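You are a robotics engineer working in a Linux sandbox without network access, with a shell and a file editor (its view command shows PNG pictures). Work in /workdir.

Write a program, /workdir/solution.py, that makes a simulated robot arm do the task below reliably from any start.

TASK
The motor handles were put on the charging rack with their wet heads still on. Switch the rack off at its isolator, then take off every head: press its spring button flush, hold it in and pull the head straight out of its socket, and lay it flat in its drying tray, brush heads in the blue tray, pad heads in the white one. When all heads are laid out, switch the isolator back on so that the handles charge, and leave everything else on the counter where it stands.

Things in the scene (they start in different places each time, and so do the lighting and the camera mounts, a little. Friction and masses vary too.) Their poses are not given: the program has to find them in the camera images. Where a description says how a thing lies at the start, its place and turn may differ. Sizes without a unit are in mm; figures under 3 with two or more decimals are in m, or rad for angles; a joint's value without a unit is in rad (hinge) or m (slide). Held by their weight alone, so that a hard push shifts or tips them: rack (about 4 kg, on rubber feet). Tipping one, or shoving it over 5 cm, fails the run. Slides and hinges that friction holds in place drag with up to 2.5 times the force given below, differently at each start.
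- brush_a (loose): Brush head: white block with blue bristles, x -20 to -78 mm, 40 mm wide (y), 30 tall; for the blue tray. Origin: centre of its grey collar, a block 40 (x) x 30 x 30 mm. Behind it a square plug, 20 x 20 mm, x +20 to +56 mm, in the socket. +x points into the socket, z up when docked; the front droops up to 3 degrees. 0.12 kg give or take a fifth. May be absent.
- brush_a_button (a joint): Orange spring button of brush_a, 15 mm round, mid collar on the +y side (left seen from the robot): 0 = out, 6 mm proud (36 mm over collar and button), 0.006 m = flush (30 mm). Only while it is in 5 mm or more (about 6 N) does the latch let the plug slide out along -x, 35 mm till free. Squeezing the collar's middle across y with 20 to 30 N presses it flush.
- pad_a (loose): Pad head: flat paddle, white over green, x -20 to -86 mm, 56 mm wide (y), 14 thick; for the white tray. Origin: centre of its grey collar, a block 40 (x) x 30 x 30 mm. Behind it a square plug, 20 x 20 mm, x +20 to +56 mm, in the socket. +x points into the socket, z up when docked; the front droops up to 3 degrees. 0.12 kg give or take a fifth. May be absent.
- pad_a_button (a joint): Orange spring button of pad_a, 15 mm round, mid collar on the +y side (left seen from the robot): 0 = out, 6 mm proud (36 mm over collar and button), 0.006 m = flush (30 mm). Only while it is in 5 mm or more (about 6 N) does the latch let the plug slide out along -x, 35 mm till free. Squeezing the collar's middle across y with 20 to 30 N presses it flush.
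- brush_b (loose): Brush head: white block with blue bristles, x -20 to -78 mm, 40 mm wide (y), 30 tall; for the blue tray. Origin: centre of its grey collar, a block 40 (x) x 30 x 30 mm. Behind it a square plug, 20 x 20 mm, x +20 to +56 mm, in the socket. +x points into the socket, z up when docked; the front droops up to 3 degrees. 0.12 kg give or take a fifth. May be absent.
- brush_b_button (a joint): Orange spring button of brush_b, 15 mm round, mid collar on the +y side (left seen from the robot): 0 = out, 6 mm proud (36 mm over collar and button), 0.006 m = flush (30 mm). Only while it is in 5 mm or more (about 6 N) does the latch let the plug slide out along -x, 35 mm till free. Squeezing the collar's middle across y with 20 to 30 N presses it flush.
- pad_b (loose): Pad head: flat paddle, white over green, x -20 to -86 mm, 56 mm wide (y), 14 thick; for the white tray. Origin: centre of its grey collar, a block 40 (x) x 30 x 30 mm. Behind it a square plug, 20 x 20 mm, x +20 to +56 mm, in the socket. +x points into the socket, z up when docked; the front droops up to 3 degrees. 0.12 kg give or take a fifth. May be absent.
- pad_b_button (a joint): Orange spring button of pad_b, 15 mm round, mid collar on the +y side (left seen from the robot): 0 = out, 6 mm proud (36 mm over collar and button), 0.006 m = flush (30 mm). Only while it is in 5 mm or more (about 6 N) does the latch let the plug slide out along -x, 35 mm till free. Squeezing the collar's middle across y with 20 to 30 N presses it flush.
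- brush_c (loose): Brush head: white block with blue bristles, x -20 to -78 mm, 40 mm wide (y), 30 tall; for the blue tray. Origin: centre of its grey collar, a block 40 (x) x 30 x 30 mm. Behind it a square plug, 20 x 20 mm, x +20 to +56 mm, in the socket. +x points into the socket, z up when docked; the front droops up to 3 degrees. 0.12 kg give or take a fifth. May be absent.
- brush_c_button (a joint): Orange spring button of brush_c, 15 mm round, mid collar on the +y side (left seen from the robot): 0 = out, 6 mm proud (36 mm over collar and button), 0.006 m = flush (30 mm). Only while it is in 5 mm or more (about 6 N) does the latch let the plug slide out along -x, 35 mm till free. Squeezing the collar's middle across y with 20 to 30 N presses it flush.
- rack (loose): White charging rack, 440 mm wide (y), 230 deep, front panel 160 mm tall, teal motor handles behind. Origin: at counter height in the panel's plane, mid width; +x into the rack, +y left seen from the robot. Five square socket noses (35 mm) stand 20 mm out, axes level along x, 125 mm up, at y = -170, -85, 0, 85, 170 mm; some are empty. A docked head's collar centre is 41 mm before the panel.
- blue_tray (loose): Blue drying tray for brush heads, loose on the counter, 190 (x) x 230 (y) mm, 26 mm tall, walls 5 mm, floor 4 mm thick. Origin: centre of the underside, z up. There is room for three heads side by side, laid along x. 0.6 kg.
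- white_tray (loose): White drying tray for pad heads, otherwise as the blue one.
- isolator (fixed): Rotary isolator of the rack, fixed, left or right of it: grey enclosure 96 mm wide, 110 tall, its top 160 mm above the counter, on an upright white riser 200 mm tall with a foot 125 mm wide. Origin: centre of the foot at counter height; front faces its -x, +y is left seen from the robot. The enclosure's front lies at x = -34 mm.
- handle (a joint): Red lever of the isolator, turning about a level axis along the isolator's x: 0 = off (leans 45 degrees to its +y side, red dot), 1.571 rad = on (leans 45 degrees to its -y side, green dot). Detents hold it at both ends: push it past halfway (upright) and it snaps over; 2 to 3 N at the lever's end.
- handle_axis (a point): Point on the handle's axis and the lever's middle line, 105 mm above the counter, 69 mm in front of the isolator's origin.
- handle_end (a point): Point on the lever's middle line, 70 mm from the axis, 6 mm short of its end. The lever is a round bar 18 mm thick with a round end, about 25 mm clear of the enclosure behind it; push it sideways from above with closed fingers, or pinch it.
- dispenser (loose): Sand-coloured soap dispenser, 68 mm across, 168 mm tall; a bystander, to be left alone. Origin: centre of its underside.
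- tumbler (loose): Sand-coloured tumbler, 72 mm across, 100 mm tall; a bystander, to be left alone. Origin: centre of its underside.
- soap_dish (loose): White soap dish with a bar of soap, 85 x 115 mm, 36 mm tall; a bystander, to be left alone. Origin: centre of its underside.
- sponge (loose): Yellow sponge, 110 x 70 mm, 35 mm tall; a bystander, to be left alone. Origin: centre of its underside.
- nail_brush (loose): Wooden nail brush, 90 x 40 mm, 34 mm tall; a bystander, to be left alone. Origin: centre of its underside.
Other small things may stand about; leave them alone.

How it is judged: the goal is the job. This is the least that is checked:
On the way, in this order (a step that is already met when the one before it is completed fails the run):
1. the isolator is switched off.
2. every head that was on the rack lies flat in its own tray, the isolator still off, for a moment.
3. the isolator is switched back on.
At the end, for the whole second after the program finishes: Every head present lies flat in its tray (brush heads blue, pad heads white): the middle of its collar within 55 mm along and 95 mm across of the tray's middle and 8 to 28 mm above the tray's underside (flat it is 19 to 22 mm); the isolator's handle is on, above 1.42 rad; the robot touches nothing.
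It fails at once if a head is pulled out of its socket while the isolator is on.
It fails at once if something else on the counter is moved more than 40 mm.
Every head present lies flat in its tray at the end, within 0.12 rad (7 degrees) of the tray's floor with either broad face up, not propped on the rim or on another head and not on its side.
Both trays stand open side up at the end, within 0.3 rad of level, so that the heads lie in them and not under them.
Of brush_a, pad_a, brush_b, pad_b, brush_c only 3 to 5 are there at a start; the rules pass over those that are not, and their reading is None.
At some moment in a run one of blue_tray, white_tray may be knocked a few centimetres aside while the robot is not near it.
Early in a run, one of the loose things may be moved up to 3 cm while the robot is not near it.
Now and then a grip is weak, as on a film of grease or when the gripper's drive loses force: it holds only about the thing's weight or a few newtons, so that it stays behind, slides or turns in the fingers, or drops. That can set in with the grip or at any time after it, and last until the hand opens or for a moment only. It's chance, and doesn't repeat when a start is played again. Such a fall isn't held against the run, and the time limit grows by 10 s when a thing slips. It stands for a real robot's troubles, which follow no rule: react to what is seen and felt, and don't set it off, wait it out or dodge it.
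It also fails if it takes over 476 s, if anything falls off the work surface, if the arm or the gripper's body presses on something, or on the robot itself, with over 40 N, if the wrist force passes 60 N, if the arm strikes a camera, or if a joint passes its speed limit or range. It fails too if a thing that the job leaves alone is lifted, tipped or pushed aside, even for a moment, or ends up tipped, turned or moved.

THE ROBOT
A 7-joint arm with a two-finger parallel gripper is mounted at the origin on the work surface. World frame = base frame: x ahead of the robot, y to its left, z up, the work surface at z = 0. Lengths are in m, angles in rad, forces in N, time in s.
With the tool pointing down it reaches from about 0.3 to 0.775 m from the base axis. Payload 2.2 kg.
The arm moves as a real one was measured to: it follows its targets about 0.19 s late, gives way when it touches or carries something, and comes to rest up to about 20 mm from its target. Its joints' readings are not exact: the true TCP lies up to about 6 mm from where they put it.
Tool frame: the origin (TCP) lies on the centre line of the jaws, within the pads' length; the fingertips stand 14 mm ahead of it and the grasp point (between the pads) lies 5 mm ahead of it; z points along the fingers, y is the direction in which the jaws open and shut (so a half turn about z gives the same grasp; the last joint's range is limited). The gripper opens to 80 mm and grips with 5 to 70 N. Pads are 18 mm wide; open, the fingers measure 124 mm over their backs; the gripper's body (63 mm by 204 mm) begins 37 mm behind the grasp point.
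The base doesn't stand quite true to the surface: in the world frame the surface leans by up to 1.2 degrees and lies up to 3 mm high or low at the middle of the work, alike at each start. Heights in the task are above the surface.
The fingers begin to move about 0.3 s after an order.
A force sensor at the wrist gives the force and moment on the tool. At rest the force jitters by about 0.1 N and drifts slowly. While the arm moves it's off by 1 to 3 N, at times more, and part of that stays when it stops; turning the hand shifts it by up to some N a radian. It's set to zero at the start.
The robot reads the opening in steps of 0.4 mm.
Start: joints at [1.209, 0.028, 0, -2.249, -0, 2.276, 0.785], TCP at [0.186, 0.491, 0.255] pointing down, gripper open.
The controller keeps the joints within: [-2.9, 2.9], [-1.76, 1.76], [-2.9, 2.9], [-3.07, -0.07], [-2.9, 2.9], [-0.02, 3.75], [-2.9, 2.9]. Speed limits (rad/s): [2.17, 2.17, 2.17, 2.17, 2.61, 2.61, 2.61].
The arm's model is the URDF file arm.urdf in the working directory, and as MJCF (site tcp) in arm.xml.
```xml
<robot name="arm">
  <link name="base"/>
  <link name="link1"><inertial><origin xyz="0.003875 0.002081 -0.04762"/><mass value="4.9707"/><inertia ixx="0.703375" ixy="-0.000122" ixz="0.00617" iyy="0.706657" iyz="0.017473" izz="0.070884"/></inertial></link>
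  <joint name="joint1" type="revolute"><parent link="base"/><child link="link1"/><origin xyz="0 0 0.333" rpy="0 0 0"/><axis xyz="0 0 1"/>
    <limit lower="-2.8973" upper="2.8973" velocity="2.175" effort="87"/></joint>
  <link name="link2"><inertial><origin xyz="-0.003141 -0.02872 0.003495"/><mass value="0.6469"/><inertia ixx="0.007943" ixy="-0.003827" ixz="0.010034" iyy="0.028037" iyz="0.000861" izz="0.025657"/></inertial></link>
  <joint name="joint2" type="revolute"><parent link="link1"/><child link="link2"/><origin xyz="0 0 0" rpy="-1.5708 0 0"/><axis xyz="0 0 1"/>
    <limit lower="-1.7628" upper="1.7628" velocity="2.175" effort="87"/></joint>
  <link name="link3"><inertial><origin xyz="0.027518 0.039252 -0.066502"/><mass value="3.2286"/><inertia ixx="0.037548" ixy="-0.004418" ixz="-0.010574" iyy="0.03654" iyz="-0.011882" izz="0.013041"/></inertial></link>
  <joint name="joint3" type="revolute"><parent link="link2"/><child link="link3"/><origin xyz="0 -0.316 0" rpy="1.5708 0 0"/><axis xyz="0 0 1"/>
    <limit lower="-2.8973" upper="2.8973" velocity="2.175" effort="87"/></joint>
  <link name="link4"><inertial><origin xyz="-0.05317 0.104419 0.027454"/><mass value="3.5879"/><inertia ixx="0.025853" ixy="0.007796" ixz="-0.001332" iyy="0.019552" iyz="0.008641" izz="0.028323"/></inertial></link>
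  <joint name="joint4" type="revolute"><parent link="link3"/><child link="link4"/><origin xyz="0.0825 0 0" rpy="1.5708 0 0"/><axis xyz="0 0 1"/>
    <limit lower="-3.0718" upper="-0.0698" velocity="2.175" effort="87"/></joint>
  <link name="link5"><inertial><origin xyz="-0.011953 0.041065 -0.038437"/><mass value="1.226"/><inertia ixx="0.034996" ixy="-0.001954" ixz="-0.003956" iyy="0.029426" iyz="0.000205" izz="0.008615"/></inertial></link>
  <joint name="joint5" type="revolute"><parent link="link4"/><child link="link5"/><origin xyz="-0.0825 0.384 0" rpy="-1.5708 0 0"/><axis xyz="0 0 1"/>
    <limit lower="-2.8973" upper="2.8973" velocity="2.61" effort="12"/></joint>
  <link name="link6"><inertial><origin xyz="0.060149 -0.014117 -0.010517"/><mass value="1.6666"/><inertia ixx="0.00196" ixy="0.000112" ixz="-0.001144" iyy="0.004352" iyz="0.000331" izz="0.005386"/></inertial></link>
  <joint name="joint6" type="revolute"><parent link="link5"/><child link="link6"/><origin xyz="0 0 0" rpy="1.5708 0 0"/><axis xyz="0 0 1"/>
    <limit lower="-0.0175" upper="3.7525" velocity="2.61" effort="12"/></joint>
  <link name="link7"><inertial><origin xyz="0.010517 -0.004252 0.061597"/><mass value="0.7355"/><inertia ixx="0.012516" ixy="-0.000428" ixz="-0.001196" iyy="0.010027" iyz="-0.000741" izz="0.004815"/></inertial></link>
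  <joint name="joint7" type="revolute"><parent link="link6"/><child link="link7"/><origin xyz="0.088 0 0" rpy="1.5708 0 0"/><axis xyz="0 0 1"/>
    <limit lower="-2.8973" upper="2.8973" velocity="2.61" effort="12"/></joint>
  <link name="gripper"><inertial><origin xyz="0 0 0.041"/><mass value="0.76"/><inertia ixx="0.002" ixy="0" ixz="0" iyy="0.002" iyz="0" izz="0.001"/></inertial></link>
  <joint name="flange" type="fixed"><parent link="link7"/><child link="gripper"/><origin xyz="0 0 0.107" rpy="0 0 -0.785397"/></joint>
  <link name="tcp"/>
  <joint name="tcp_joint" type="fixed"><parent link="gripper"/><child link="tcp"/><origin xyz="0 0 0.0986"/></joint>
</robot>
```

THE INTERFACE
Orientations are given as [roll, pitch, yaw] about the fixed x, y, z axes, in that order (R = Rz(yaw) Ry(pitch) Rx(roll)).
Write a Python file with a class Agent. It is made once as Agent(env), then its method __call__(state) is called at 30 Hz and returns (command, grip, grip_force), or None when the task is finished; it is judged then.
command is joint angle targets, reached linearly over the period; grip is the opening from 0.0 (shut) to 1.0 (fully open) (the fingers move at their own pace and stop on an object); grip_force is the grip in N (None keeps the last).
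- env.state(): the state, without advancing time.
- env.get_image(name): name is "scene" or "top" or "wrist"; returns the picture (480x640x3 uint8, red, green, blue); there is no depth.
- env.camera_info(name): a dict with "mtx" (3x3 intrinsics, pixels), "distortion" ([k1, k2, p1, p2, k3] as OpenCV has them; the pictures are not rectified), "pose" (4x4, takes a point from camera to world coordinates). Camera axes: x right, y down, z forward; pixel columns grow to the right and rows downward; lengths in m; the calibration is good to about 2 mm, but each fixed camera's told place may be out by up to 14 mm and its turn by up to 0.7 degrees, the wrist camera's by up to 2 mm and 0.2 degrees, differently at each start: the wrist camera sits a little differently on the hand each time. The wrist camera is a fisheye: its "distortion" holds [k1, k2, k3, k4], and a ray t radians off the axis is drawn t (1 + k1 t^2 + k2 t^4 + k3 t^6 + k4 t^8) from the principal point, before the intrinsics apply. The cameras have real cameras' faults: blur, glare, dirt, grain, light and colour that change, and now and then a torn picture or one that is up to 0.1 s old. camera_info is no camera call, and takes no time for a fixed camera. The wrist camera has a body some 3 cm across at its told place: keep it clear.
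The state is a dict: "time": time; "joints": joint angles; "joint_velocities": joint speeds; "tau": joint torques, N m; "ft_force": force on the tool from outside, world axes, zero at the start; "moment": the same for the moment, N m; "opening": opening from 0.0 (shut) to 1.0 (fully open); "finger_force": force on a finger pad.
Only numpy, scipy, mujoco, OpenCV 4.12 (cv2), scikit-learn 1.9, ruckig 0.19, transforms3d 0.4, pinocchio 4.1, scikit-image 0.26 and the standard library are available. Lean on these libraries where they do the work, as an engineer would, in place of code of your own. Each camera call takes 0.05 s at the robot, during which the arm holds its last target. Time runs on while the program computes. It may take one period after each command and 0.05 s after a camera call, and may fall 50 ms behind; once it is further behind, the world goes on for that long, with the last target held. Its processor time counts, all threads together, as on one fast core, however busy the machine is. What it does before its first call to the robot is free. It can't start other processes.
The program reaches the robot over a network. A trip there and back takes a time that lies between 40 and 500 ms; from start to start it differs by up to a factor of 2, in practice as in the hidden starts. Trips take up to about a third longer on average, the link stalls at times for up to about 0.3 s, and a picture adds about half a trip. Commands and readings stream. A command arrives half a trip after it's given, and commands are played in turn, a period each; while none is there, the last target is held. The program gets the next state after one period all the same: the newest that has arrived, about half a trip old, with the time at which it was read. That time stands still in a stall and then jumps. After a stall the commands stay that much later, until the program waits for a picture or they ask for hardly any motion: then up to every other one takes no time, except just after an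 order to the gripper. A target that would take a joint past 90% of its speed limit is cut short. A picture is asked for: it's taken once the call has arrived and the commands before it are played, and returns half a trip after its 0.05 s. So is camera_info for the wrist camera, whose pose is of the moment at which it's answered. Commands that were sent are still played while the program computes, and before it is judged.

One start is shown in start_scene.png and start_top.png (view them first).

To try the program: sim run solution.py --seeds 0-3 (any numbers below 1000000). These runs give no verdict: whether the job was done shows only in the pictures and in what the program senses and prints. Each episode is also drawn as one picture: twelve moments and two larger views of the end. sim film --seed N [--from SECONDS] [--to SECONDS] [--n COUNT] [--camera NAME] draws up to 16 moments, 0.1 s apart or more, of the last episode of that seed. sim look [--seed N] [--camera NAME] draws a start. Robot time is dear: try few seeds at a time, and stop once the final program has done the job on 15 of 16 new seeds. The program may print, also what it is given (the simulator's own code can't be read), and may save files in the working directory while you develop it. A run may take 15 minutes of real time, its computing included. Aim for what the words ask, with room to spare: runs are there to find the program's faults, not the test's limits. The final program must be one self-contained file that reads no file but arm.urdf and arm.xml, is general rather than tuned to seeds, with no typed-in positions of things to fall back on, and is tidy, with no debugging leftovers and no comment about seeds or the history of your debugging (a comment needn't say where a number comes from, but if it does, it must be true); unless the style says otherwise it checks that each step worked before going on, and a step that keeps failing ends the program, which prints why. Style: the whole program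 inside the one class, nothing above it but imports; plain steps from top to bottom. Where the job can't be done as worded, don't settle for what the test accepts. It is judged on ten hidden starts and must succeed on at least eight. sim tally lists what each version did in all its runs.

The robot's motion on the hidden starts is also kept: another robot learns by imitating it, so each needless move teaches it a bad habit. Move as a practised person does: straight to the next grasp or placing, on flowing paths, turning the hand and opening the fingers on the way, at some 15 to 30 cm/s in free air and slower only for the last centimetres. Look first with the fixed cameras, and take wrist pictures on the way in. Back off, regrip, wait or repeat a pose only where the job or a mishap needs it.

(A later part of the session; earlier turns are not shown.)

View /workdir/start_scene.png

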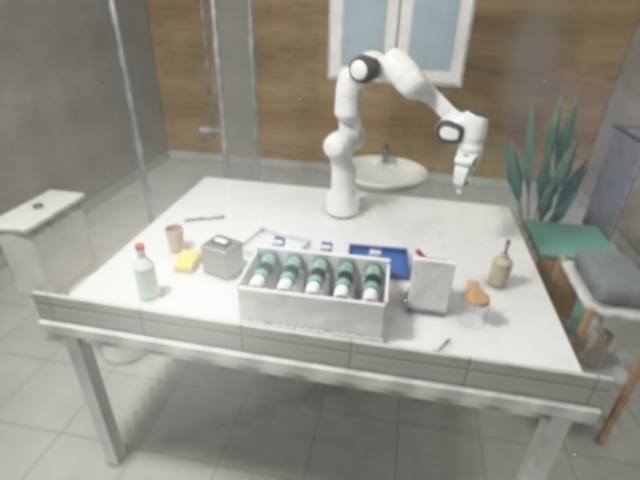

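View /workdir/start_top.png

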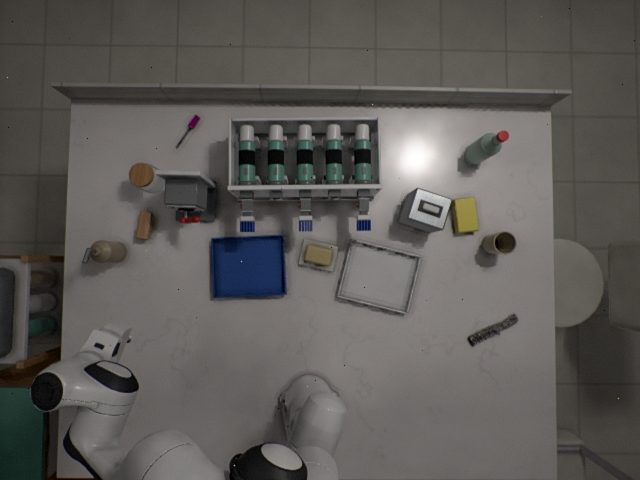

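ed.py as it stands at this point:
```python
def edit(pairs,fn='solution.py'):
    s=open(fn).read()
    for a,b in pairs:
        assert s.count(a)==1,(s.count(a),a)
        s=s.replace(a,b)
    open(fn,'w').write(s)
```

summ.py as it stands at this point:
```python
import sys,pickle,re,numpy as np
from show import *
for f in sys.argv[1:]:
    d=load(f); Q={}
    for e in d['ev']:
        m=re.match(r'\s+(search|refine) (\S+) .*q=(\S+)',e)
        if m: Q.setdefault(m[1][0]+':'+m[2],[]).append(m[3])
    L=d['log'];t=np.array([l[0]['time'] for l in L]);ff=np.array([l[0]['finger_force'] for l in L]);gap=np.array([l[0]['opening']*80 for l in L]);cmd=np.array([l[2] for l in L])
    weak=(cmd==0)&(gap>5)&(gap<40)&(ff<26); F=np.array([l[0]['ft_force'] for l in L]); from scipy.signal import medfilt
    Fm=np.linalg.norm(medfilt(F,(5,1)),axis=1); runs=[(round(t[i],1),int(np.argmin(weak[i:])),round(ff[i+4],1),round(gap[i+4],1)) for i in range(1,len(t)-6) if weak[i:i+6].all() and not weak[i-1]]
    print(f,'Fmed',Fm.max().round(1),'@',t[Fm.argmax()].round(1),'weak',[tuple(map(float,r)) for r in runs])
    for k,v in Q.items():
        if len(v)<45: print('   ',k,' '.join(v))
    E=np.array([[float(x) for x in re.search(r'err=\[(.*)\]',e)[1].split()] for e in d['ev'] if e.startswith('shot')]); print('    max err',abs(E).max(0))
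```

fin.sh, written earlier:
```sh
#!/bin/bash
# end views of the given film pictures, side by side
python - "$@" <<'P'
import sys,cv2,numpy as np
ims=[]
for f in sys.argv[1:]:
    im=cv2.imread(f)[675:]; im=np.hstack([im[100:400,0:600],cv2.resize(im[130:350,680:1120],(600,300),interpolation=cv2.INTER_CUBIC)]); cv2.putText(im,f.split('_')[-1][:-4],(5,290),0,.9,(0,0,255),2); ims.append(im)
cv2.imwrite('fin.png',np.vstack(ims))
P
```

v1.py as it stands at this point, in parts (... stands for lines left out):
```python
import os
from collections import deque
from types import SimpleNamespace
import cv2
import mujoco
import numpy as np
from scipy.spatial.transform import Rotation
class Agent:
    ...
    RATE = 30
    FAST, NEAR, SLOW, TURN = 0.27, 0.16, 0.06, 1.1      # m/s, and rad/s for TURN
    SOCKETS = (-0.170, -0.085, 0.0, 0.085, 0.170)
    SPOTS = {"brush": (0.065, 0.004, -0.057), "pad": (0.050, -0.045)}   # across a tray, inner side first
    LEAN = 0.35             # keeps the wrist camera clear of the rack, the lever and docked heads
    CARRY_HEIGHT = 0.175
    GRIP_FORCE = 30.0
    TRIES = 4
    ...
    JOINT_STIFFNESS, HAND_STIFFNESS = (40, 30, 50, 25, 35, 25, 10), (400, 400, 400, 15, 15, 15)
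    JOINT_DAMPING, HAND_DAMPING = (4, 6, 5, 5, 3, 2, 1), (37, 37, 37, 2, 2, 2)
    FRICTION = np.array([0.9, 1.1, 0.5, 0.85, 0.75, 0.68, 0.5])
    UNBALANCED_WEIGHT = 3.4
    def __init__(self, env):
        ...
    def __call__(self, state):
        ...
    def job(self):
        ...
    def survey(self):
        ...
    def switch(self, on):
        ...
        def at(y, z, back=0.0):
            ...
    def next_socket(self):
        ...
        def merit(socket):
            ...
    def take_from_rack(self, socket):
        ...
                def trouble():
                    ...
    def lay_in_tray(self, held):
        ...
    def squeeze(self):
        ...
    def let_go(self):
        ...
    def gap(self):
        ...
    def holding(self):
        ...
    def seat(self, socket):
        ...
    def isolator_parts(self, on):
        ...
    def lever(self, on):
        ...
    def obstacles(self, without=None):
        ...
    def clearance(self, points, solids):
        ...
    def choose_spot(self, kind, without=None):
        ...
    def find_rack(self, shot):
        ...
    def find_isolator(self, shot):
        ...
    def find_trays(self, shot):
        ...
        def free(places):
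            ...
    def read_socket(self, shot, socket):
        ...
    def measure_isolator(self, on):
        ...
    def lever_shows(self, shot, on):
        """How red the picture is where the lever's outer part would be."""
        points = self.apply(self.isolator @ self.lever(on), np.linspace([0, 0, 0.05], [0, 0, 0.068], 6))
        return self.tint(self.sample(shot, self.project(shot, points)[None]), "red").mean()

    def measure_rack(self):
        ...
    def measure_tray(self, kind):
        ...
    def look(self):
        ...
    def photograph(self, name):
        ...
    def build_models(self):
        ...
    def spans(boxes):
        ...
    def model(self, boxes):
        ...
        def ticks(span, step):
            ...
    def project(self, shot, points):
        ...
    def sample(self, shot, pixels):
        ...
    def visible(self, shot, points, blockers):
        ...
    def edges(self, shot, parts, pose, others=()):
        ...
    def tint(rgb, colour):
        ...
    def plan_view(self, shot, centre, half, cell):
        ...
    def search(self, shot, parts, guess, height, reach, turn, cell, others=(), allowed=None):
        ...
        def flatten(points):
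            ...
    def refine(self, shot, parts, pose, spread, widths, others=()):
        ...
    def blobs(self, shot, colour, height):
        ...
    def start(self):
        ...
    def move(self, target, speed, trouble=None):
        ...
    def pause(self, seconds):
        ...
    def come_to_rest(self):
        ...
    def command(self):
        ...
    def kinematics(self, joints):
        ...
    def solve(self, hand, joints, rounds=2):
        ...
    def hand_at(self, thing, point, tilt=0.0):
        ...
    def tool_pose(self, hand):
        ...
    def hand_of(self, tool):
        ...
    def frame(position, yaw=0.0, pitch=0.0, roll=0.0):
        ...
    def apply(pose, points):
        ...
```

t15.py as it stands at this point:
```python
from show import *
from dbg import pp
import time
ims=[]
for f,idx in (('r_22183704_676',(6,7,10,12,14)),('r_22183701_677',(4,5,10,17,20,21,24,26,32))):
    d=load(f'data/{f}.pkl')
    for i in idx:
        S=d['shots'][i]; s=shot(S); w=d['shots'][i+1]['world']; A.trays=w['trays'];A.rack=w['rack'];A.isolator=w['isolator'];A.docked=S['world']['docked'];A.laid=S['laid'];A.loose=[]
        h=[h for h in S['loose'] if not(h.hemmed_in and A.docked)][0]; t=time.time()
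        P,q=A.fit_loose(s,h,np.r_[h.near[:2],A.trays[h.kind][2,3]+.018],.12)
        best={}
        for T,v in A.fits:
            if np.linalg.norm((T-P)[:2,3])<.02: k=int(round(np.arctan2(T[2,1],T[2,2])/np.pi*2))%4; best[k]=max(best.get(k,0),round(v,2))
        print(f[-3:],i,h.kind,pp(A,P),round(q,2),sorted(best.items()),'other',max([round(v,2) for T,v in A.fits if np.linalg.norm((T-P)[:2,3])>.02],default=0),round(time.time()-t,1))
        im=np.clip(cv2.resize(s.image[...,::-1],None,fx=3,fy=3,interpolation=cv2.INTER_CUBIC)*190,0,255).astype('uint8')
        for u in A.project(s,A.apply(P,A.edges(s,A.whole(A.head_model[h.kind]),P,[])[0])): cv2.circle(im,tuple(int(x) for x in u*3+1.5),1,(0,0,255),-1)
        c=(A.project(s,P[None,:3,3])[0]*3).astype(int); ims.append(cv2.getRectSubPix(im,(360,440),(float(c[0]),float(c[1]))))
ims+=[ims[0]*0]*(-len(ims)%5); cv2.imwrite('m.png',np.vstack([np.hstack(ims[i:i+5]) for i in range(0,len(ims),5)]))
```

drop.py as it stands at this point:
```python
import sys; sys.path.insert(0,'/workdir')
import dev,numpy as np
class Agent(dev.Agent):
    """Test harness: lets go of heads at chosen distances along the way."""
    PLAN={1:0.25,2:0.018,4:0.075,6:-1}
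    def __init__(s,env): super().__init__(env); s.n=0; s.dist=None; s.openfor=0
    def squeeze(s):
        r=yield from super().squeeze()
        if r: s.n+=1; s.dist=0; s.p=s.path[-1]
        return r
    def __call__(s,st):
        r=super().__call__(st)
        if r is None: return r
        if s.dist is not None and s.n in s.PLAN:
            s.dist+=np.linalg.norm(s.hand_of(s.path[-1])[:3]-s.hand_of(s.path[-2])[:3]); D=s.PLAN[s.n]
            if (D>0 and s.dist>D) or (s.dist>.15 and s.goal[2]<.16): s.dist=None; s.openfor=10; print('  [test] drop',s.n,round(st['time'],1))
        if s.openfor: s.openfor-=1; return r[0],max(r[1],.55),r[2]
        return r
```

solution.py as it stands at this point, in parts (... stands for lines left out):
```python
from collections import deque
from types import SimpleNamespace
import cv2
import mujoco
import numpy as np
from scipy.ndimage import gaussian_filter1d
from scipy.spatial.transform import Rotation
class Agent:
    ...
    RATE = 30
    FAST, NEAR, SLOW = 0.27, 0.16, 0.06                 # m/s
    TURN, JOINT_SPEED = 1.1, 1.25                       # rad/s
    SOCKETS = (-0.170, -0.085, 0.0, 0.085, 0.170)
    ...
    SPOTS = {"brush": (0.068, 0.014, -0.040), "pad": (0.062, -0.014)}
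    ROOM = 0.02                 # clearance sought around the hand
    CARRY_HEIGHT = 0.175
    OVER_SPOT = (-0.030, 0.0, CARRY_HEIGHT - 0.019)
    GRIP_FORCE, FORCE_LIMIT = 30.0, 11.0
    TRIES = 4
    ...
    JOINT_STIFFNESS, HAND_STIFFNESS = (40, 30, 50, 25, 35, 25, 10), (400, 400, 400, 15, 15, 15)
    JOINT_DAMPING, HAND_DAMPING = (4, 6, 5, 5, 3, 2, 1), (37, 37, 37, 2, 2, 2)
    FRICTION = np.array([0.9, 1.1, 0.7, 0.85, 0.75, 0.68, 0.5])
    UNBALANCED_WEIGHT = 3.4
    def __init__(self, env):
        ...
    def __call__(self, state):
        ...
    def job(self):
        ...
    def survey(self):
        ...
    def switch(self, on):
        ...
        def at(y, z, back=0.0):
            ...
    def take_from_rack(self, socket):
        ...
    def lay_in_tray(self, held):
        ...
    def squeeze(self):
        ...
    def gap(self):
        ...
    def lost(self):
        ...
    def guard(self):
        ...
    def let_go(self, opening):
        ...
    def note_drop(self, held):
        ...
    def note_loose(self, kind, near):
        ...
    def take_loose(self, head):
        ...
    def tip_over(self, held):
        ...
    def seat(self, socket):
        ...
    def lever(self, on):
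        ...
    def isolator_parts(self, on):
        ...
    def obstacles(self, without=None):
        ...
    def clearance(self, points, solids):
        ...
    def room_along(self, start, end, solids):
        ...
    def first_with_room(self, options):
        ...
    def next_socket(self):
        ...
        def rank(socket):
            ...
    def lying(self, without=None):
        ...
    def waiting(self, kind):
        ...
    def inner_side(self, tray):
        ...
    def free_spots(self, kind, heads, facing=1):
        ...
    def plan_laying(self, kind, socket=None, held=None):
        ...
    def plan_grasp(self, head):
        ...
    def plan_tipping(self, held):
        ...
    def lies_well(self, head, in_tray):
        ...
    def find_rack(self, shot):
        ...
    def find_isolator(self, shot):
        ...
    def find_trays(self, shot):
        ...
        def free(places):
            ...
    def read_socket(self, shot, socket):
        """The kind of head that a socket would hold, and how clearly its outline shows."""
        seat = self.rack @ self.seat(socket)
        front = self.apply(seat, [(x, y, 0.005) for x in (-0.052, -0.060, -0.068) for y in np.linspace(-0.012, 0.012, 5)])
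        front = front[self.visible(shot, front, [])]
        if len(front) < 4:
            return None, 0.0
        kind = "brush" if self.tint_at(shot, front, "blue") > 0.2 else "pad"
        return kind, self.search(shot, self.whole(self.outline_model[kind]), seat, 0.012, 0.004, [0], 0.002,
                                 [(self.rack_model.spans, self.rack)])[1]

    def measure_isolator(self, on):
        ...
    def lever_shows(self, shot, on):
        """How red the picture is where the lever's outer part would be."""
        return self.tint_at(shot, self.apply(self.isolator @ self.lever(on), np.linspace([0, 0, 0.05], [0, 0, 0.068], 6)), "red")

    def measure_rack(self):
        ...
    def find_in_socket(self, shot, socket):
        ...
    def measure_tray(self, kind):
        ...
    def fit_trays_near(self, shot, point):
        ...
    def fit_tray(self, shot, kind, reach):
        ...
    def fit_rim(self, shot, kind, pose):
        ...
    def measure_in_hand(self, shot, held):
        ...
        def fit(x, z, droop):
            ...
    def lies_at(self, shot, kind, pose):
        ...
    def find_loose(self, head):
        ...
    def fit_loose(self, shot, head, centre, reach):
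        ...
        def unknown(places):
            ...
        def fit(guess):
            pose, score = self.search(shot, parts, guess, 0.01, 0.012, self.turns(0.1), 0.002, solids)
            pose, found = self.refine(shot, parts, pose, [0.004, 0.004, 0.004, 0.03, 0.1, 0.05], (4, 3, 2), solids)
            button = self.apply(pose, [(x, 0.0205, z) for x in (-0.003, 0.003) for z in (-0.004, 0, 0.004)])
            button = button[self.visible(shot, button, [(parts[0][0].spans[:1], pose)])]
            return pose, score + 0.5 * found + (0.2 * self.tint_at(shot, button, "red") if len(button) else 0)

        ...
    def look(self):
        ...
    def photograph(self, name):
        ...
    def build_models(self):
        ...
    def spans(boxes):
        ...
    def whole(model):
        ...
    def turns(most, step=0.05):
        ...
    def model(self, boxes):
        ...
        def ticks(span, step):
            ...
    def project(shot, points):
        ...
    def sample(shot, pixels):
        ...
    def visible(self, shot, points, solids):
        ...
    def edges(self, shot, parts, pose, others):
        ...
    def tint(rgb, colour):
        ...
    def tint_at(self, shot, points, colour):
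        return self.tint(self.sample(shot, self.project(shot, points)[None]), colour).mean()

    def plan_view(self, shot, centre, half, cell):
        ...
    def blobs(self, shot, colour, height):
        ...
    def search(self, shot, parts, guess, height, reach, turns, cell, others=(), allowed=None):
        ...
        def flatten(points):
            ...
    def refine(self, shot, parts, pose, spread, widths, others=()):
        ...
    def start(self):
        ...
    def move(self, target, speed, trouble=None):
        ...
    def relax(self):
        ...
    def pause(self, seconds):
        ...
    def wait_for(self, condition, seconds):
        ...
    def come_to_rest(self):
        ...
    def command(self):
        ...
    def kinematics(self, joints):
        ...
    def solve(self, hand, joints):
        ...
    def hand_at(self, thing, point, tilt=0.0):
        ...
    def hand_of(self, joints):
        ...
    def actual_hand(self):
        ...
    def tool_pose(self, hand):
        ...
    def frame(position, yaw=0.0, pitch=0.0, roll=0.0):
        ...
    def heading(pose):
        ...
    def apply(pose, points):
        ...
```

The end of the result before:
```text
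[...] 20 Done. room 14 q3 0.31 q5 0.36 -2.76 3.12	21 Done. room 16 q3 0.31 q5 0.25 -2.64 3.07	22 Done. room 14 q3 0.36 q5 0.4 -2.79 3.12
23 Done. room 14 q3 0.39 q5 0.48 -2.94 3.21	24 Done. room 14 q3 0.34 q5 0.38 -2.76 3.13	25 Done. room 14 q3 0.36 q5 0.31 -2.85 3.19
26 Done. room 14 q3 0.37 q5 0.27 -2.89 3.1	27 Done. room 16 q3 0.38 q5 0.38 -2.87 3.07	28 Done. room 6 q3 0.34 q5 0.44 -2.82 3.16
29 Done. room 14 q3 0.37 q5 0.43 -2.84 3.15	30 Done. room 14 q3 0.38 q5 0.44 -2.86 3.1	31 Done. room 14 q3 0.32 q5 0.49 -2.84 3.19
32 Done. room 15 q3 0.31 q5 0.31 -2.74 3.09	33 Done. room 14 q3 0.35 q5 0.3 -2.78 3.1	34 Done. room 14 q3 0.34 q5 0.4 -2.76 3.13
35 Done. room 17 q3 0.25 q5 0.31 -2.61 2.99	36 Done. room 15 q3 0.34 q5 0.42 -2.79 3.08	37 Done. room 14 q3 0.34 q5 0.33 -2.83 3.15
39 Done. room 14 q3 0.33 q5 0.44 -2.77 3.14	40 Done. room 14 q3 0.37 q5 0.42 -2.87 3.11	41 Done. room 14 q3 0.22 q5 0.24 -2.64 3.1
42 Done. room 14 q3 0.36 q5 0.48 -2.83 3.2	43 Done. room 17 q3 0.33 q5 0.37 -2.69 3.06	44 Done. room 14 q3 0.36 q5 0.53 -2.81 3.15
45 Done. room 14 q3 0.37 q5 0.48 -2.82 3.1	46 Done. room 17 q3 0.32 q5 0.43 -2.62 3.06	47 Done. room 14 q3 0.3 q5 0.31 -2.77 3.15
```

```bash
cd /workdir; python - <<'E'
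from ed import edit
edit([('''            button = self.apply(pose, [(x, 0.0205, z) for x in (-0.003, 0.003) for z in (-0.004, 0, 0.004)])
            button = button[self.visible(shot, button, [(parts[0][0].spans[:1], pose)])]
            return pose, score + 0.5 * found + (0.2 * self.tint_at(shot, button, "red") if len(button) else 0)
''','''            button = self.apply(pose, [(0, y, z) for y in (0.017, 0.019, 0.021) for z in (-0.005, 0, 0.005)])
            seen = self.visible(shot, button, [(parts[0][0].spans[:1], pose)])
            return pose, score + 0.5 * found + 0.2 * np.max(seen * self.tint_at(shot, button, "red"))
'''),
('self.project(shot, points)[None]), colour).mean()','self.project(shot, points)[None]), colour)[0]'),
('self.tint_at(shot, front, "blue") > 0.2','self.tint_at(shot, front, "blue").mean() > 0.2'),
('''        return self.tint_at(shot, self.apply(self.isolator @ self.lever(on), np.linspace([0, 0, 0.05], [0, 0, 0.068], 6)), "red")''',
'''        points = self.apply(self.isolator @ self.lever(on), np.linspace([0, 0, 0.05], [0, 0, 0.068], 6))
        return self.tint_at(shot, points, "red").mean()'''),
])
edit([("        for T,v in A.fits:","        for T,v in []:"),("for T,v in A.fits if","for T,v in [] if")],'t15.py')
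edit([("PLAN={1:0.25,2:0.018,4:0.075,6:-1}","PLAN={1:0.2,3:0.012,5:-1}")],'drop.py')
E
python t15.py | cut -c1-90; sim run drop.py --seeds 2,5,12,19 | tee out.txt; python summ.py $(grep -o '/workdir/data/r_.*' out.txt) | grep -v -e find_ -e read_s; ./fin.sh $(grep -o '/workdir/pics.*' out.txt)
```

View /workdir/fin.png

```text
676 6 brush [324.3  301.3   16.3    0.34   2.55  19.86] 1.25 [] other 0 2.0
676 7 brush [327.5  293.9   16.7   -0.55   2.26  19.75] 1.36 [] other 0 2.0
676 10 brush [373.9  208.2   17.9   -0.89   1.87  12.79] 1.39 [] other 0 1.8
676 12 brush [372.7  247.5   17.4  -89.48  -0.81 -15.46] 1.38 [] other 0 1.9
676 14 brush [383.4  201.    18.9  -91.01  -0.51  17.34] 1.27 [] other 0 1.9
677 4 pad [ 345.7  -132.     16.9    -0.35   -4.2    22.01] 1.02 [] other 0 2.0
677 5 pad [ 357.2  -172.3    17.3    88.77    0.33   17.46] 1.06 [] other 0 1.9
677 10 pad [425.5   79.3   18.9   -0.08  -1.52 -23.86] 1.01 [] other 0 1.9
677 17 pad [ 340.8  -116.2    19.1     0.47   -2.78   -7.13] 1.13 [] other 0 1.9
677 20 pad [424.7   78.8   18.7    0.48  -2.65 -24.2 ] 1.01 [] other 0 1.8
677 21 pad [425.3   80.1   18.7   -0.54   2.19 -24.13] 1.06 [] other 0 2.0
677 24 brush [359.3  199.9   19.1  -90.32  -0.18   2.44] 1.46 [] other 0 1.6
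677 26 pad [ 352.1  -217.5    35.4     0.08    4.66 -171.29] 1.02 [] other 0 1.8
677 32 brush [360.7  189.4   17.1  -90.76  -0.32  12.18] 1.37 [] other 0 1.7
seed 2: ran (107.61 s, 4.77 s of it while the program computed)
  peaks (forces smoothed over 0.04 s; joint_speed as a share of its limit): {'wrist_N': 15.99, 'joint_speed': 0.56}
  printed:
    A brush head slipped from the fingers.
      [test] drop 1 13.2
      [test] drop 3 27.8
    A brush head slipped from the fingers.
    The head from socket 4 fell.
      [test] drop 5 50.5
    Done. Heads laid out: brush, brush, pad, pad, brush
    /workdir/data/r_22279792_155.pkl
seed 5: ran (76.18 s, 2.42 s of it while the program computed)
  peaks (forces smoothed over 0.04 s; joint_speed as a share of its limit): {'wrist_N': 14.74, 'joint_speed': 0.44}
  printed:
    A brush head slipped from the fingers.
      [test] drop 1 15.4
      [test] drop 3 30.6
    A pad head slipped from the fingers.
    The head from socket 5 fell.
    A brush head slipped from the fingers.
      [test] drop 5 52.1
    Stopped: a fallen pad head lies where the hand cannot get at it
    /workdir/data/r_22279833_157.pkl
seed 12: ran (77.45 s, 6.15 s of it while the program computed)
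  peaks (forces smoothed over 0.04 s; joint_speed as a share of its limit): {'wrist_N': 7.36, 'joint_speed': 0.54}
  printed:
      [test] drop 1 12.4
    A pad head slipped from the fingers.
      [test] drop 3 37.3
    A pad head slipped from the fingers.
    The head from socket 2 fell.
      [test] drop 5 58.5
    The head slipped or met something on the way down.
    Stopped: a fallen pad head lies where the hand cannot get at it
    /workdir/data/r_22279835_160.pkl
seed 19: ran (60.8 s, 5.03 s of it while the program computed)
  peaks (forces smoothed over 0.04 s; joint_speed as a share of its limit): {'wrist_N': 6.56, 'joint_speed': 0.43}
  printed:
      [test] drop 1 12.4
    A pad head slipped from the fingers.
      [test] drop 3 32.1
    A brush head slipped from the fingers.
    The head from socket 3 fell.
      [test] drop 5 54.4
    The head slipped or met something on the way down.
    Traceback (most recent call last):
      File "/workdir/dev.py", line 22, in __call__
        try: r=super().__call__(st)
               ~~~~~~~~~~~~~~~~^^^^
      File "/workdir/solution.py", line 53, in __call__
        return next(self.steps, None)
      File "/workdir/solution.py", line 67, in job
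        held = yield from self.take_loose(within_reach[-1])
               ^^^^^^^^^^^^^^^^^^^^^^^^^^^^^^^^^^^^^^^^^^^^
      File "/workdir/solution.py", line 253, in take_loose
        self.loose.remove(head)
        ~~~~~~~~~~~~~~~~~^^^^^^
    ValueError: The truth value of an array with more than one element is ambiguous. Use a.any() or a.all()
    
    /workdir/data/r_22279840_159.pkl
seed 2 drawn, picture: /workdir/pics/film_14_2.png
seed 5 drawn, picture: /workdir/pics/film_14_5.png
seed 12 drawn, picture: /workdir/pics/film_14_12.png
seed 19 drawn, picture: /workdir/pics/film_14_19.png
4 run
/workdir/data/r_22279792_155.pkl Fmed 14.9 @ 12.7 weak [(2.2, 11.0, 0.0, 25.6), (11.5, 41.0, 4.3, 33.3), (48.0, 16.0, 12.5, 29.8), (101.9, 11.0, 0.0, 26.4)]
    s:measure_isolator 0.46
    r:measure_isolator 0.56
    s:measure_rack 0.71 0.71 0.71 0.73 0.73 0.67 0.71
    r:measure_rack 0.77 0.76 0.80 0.76 0.79 0.79 0.79
    s:fit_tray 0.86 0.84 0.96 0.95 0.99 0.94 1.01 0.42 0.42 0.80
    r:lies_at 0.79 0.78 0.70 0.78
    s:fit_loose 0.68 0.31 0.41 0.67 0.70 0.31 0.47 0.67 0.74 0.53 0.50 0.50 0.75 0.49 0.45 0.50 0.76 0.54 0.46 0.54 0.83 0.55 0.50 0.56 0.80 0.48 0.47 0.46 0.80 0.50 0.44 0.48
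    max err [ 1.758  1.794  3.961  4.702 12.309  4.093]
/workdir/data/r_22279833_157.pkl Fmed 14.9 @ 50.3 weak [(2.5, 10.0, 0.0, 25.6), (13.7, 39.0, 4.8, 32.1), (49.2, 36.0, 10.1, 29.8)]
    s:measure_isolator 0.65
    r:measure_isolator 0.84
    s:measure_rack 0.74 0.75 0.70 0.73 0.73 0.76 0.76 0.78
    r:measure_rack 0.79 0.81 0.75 0.73 0.75 0.82 0.84 0.80
    s:fit_tray 0.89 0.49 0.89 0.83
    r:lies_at 0.48 0.51 0.62 0.58
    s:fit_loose 0.47 0.30 0.35 0.32 0.33 0.34 0.34 0.31 0.46 0.32 0.34 0.33 0.32 0.30 0.34 0.30
    s:fit 0.51 0.31 0.59 0.33 0.34 0.27 0.34 0.30 0.34 0.34 0.34 0.31 0.57 0.47 0.39 0.48 0.30 0.56 0.33 0.29 0.27 0.31 0.27 0.27 0.31 0.27 0.34 0.52 0.42 0.35
    max err [ 2.177  2.393  4.323  4.307 13.49   6.297]
/workdir/data/r_22279835_160.pkl Fmed 6.7 @ 5.5 weak [(2.1, 11.0, 0.0, 26.4), (59.6, 7.0, 1.5, 25.3)]
    s:measure_isolator 0.69
    r:measure_isolator 0.71
    s:measure_rack 0.74 0.67 0.73 0.75 0.78
    r:measure_rack 0.82 0.76 0.77 0.77 0.79
    s:fit_tray 0.62 0.66 0.94 0.86 0.99 0.98 1.01
    r:lies_at 0.75
    max err [2.254 2.385 2.012 2.112 4.058 6.81 ]
/workdir/data/r_22279840_159.pkl Fmed 7.0 @ 5.4 weak [(2.1, 11.0, 0.0, 25.6), (55.4, 7.0, 0.0, 26.0)]
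    s:measure_isolator 0.64
    r:measure_isolator 0.76
    s:measure_rack 0.68 0.70 0.72 0.70 0.71
    r:measure_rack 0.81 0.82 0.80 0.79 0.77
    s:fit_tray 0.46 0.55 0.51 0.57 0.39 0.85 1.02
    s:fit_loose 0.52 0.29 0.29 0.30 0.32 0.34 0.30 0.30 0.51 0.30 0.28 0.30 0.35 0.33 0.38 0.30 0.76 0.42 0.43 0.38 0.69 0.46 0.38 0.43 0.80 0.54 0.46 0.51 0.75 0.48 0.46 0.49
    r:lies_at 0.63
    max err [1.949 1.196 1.993 2.252 4.443 3.45 ]
```

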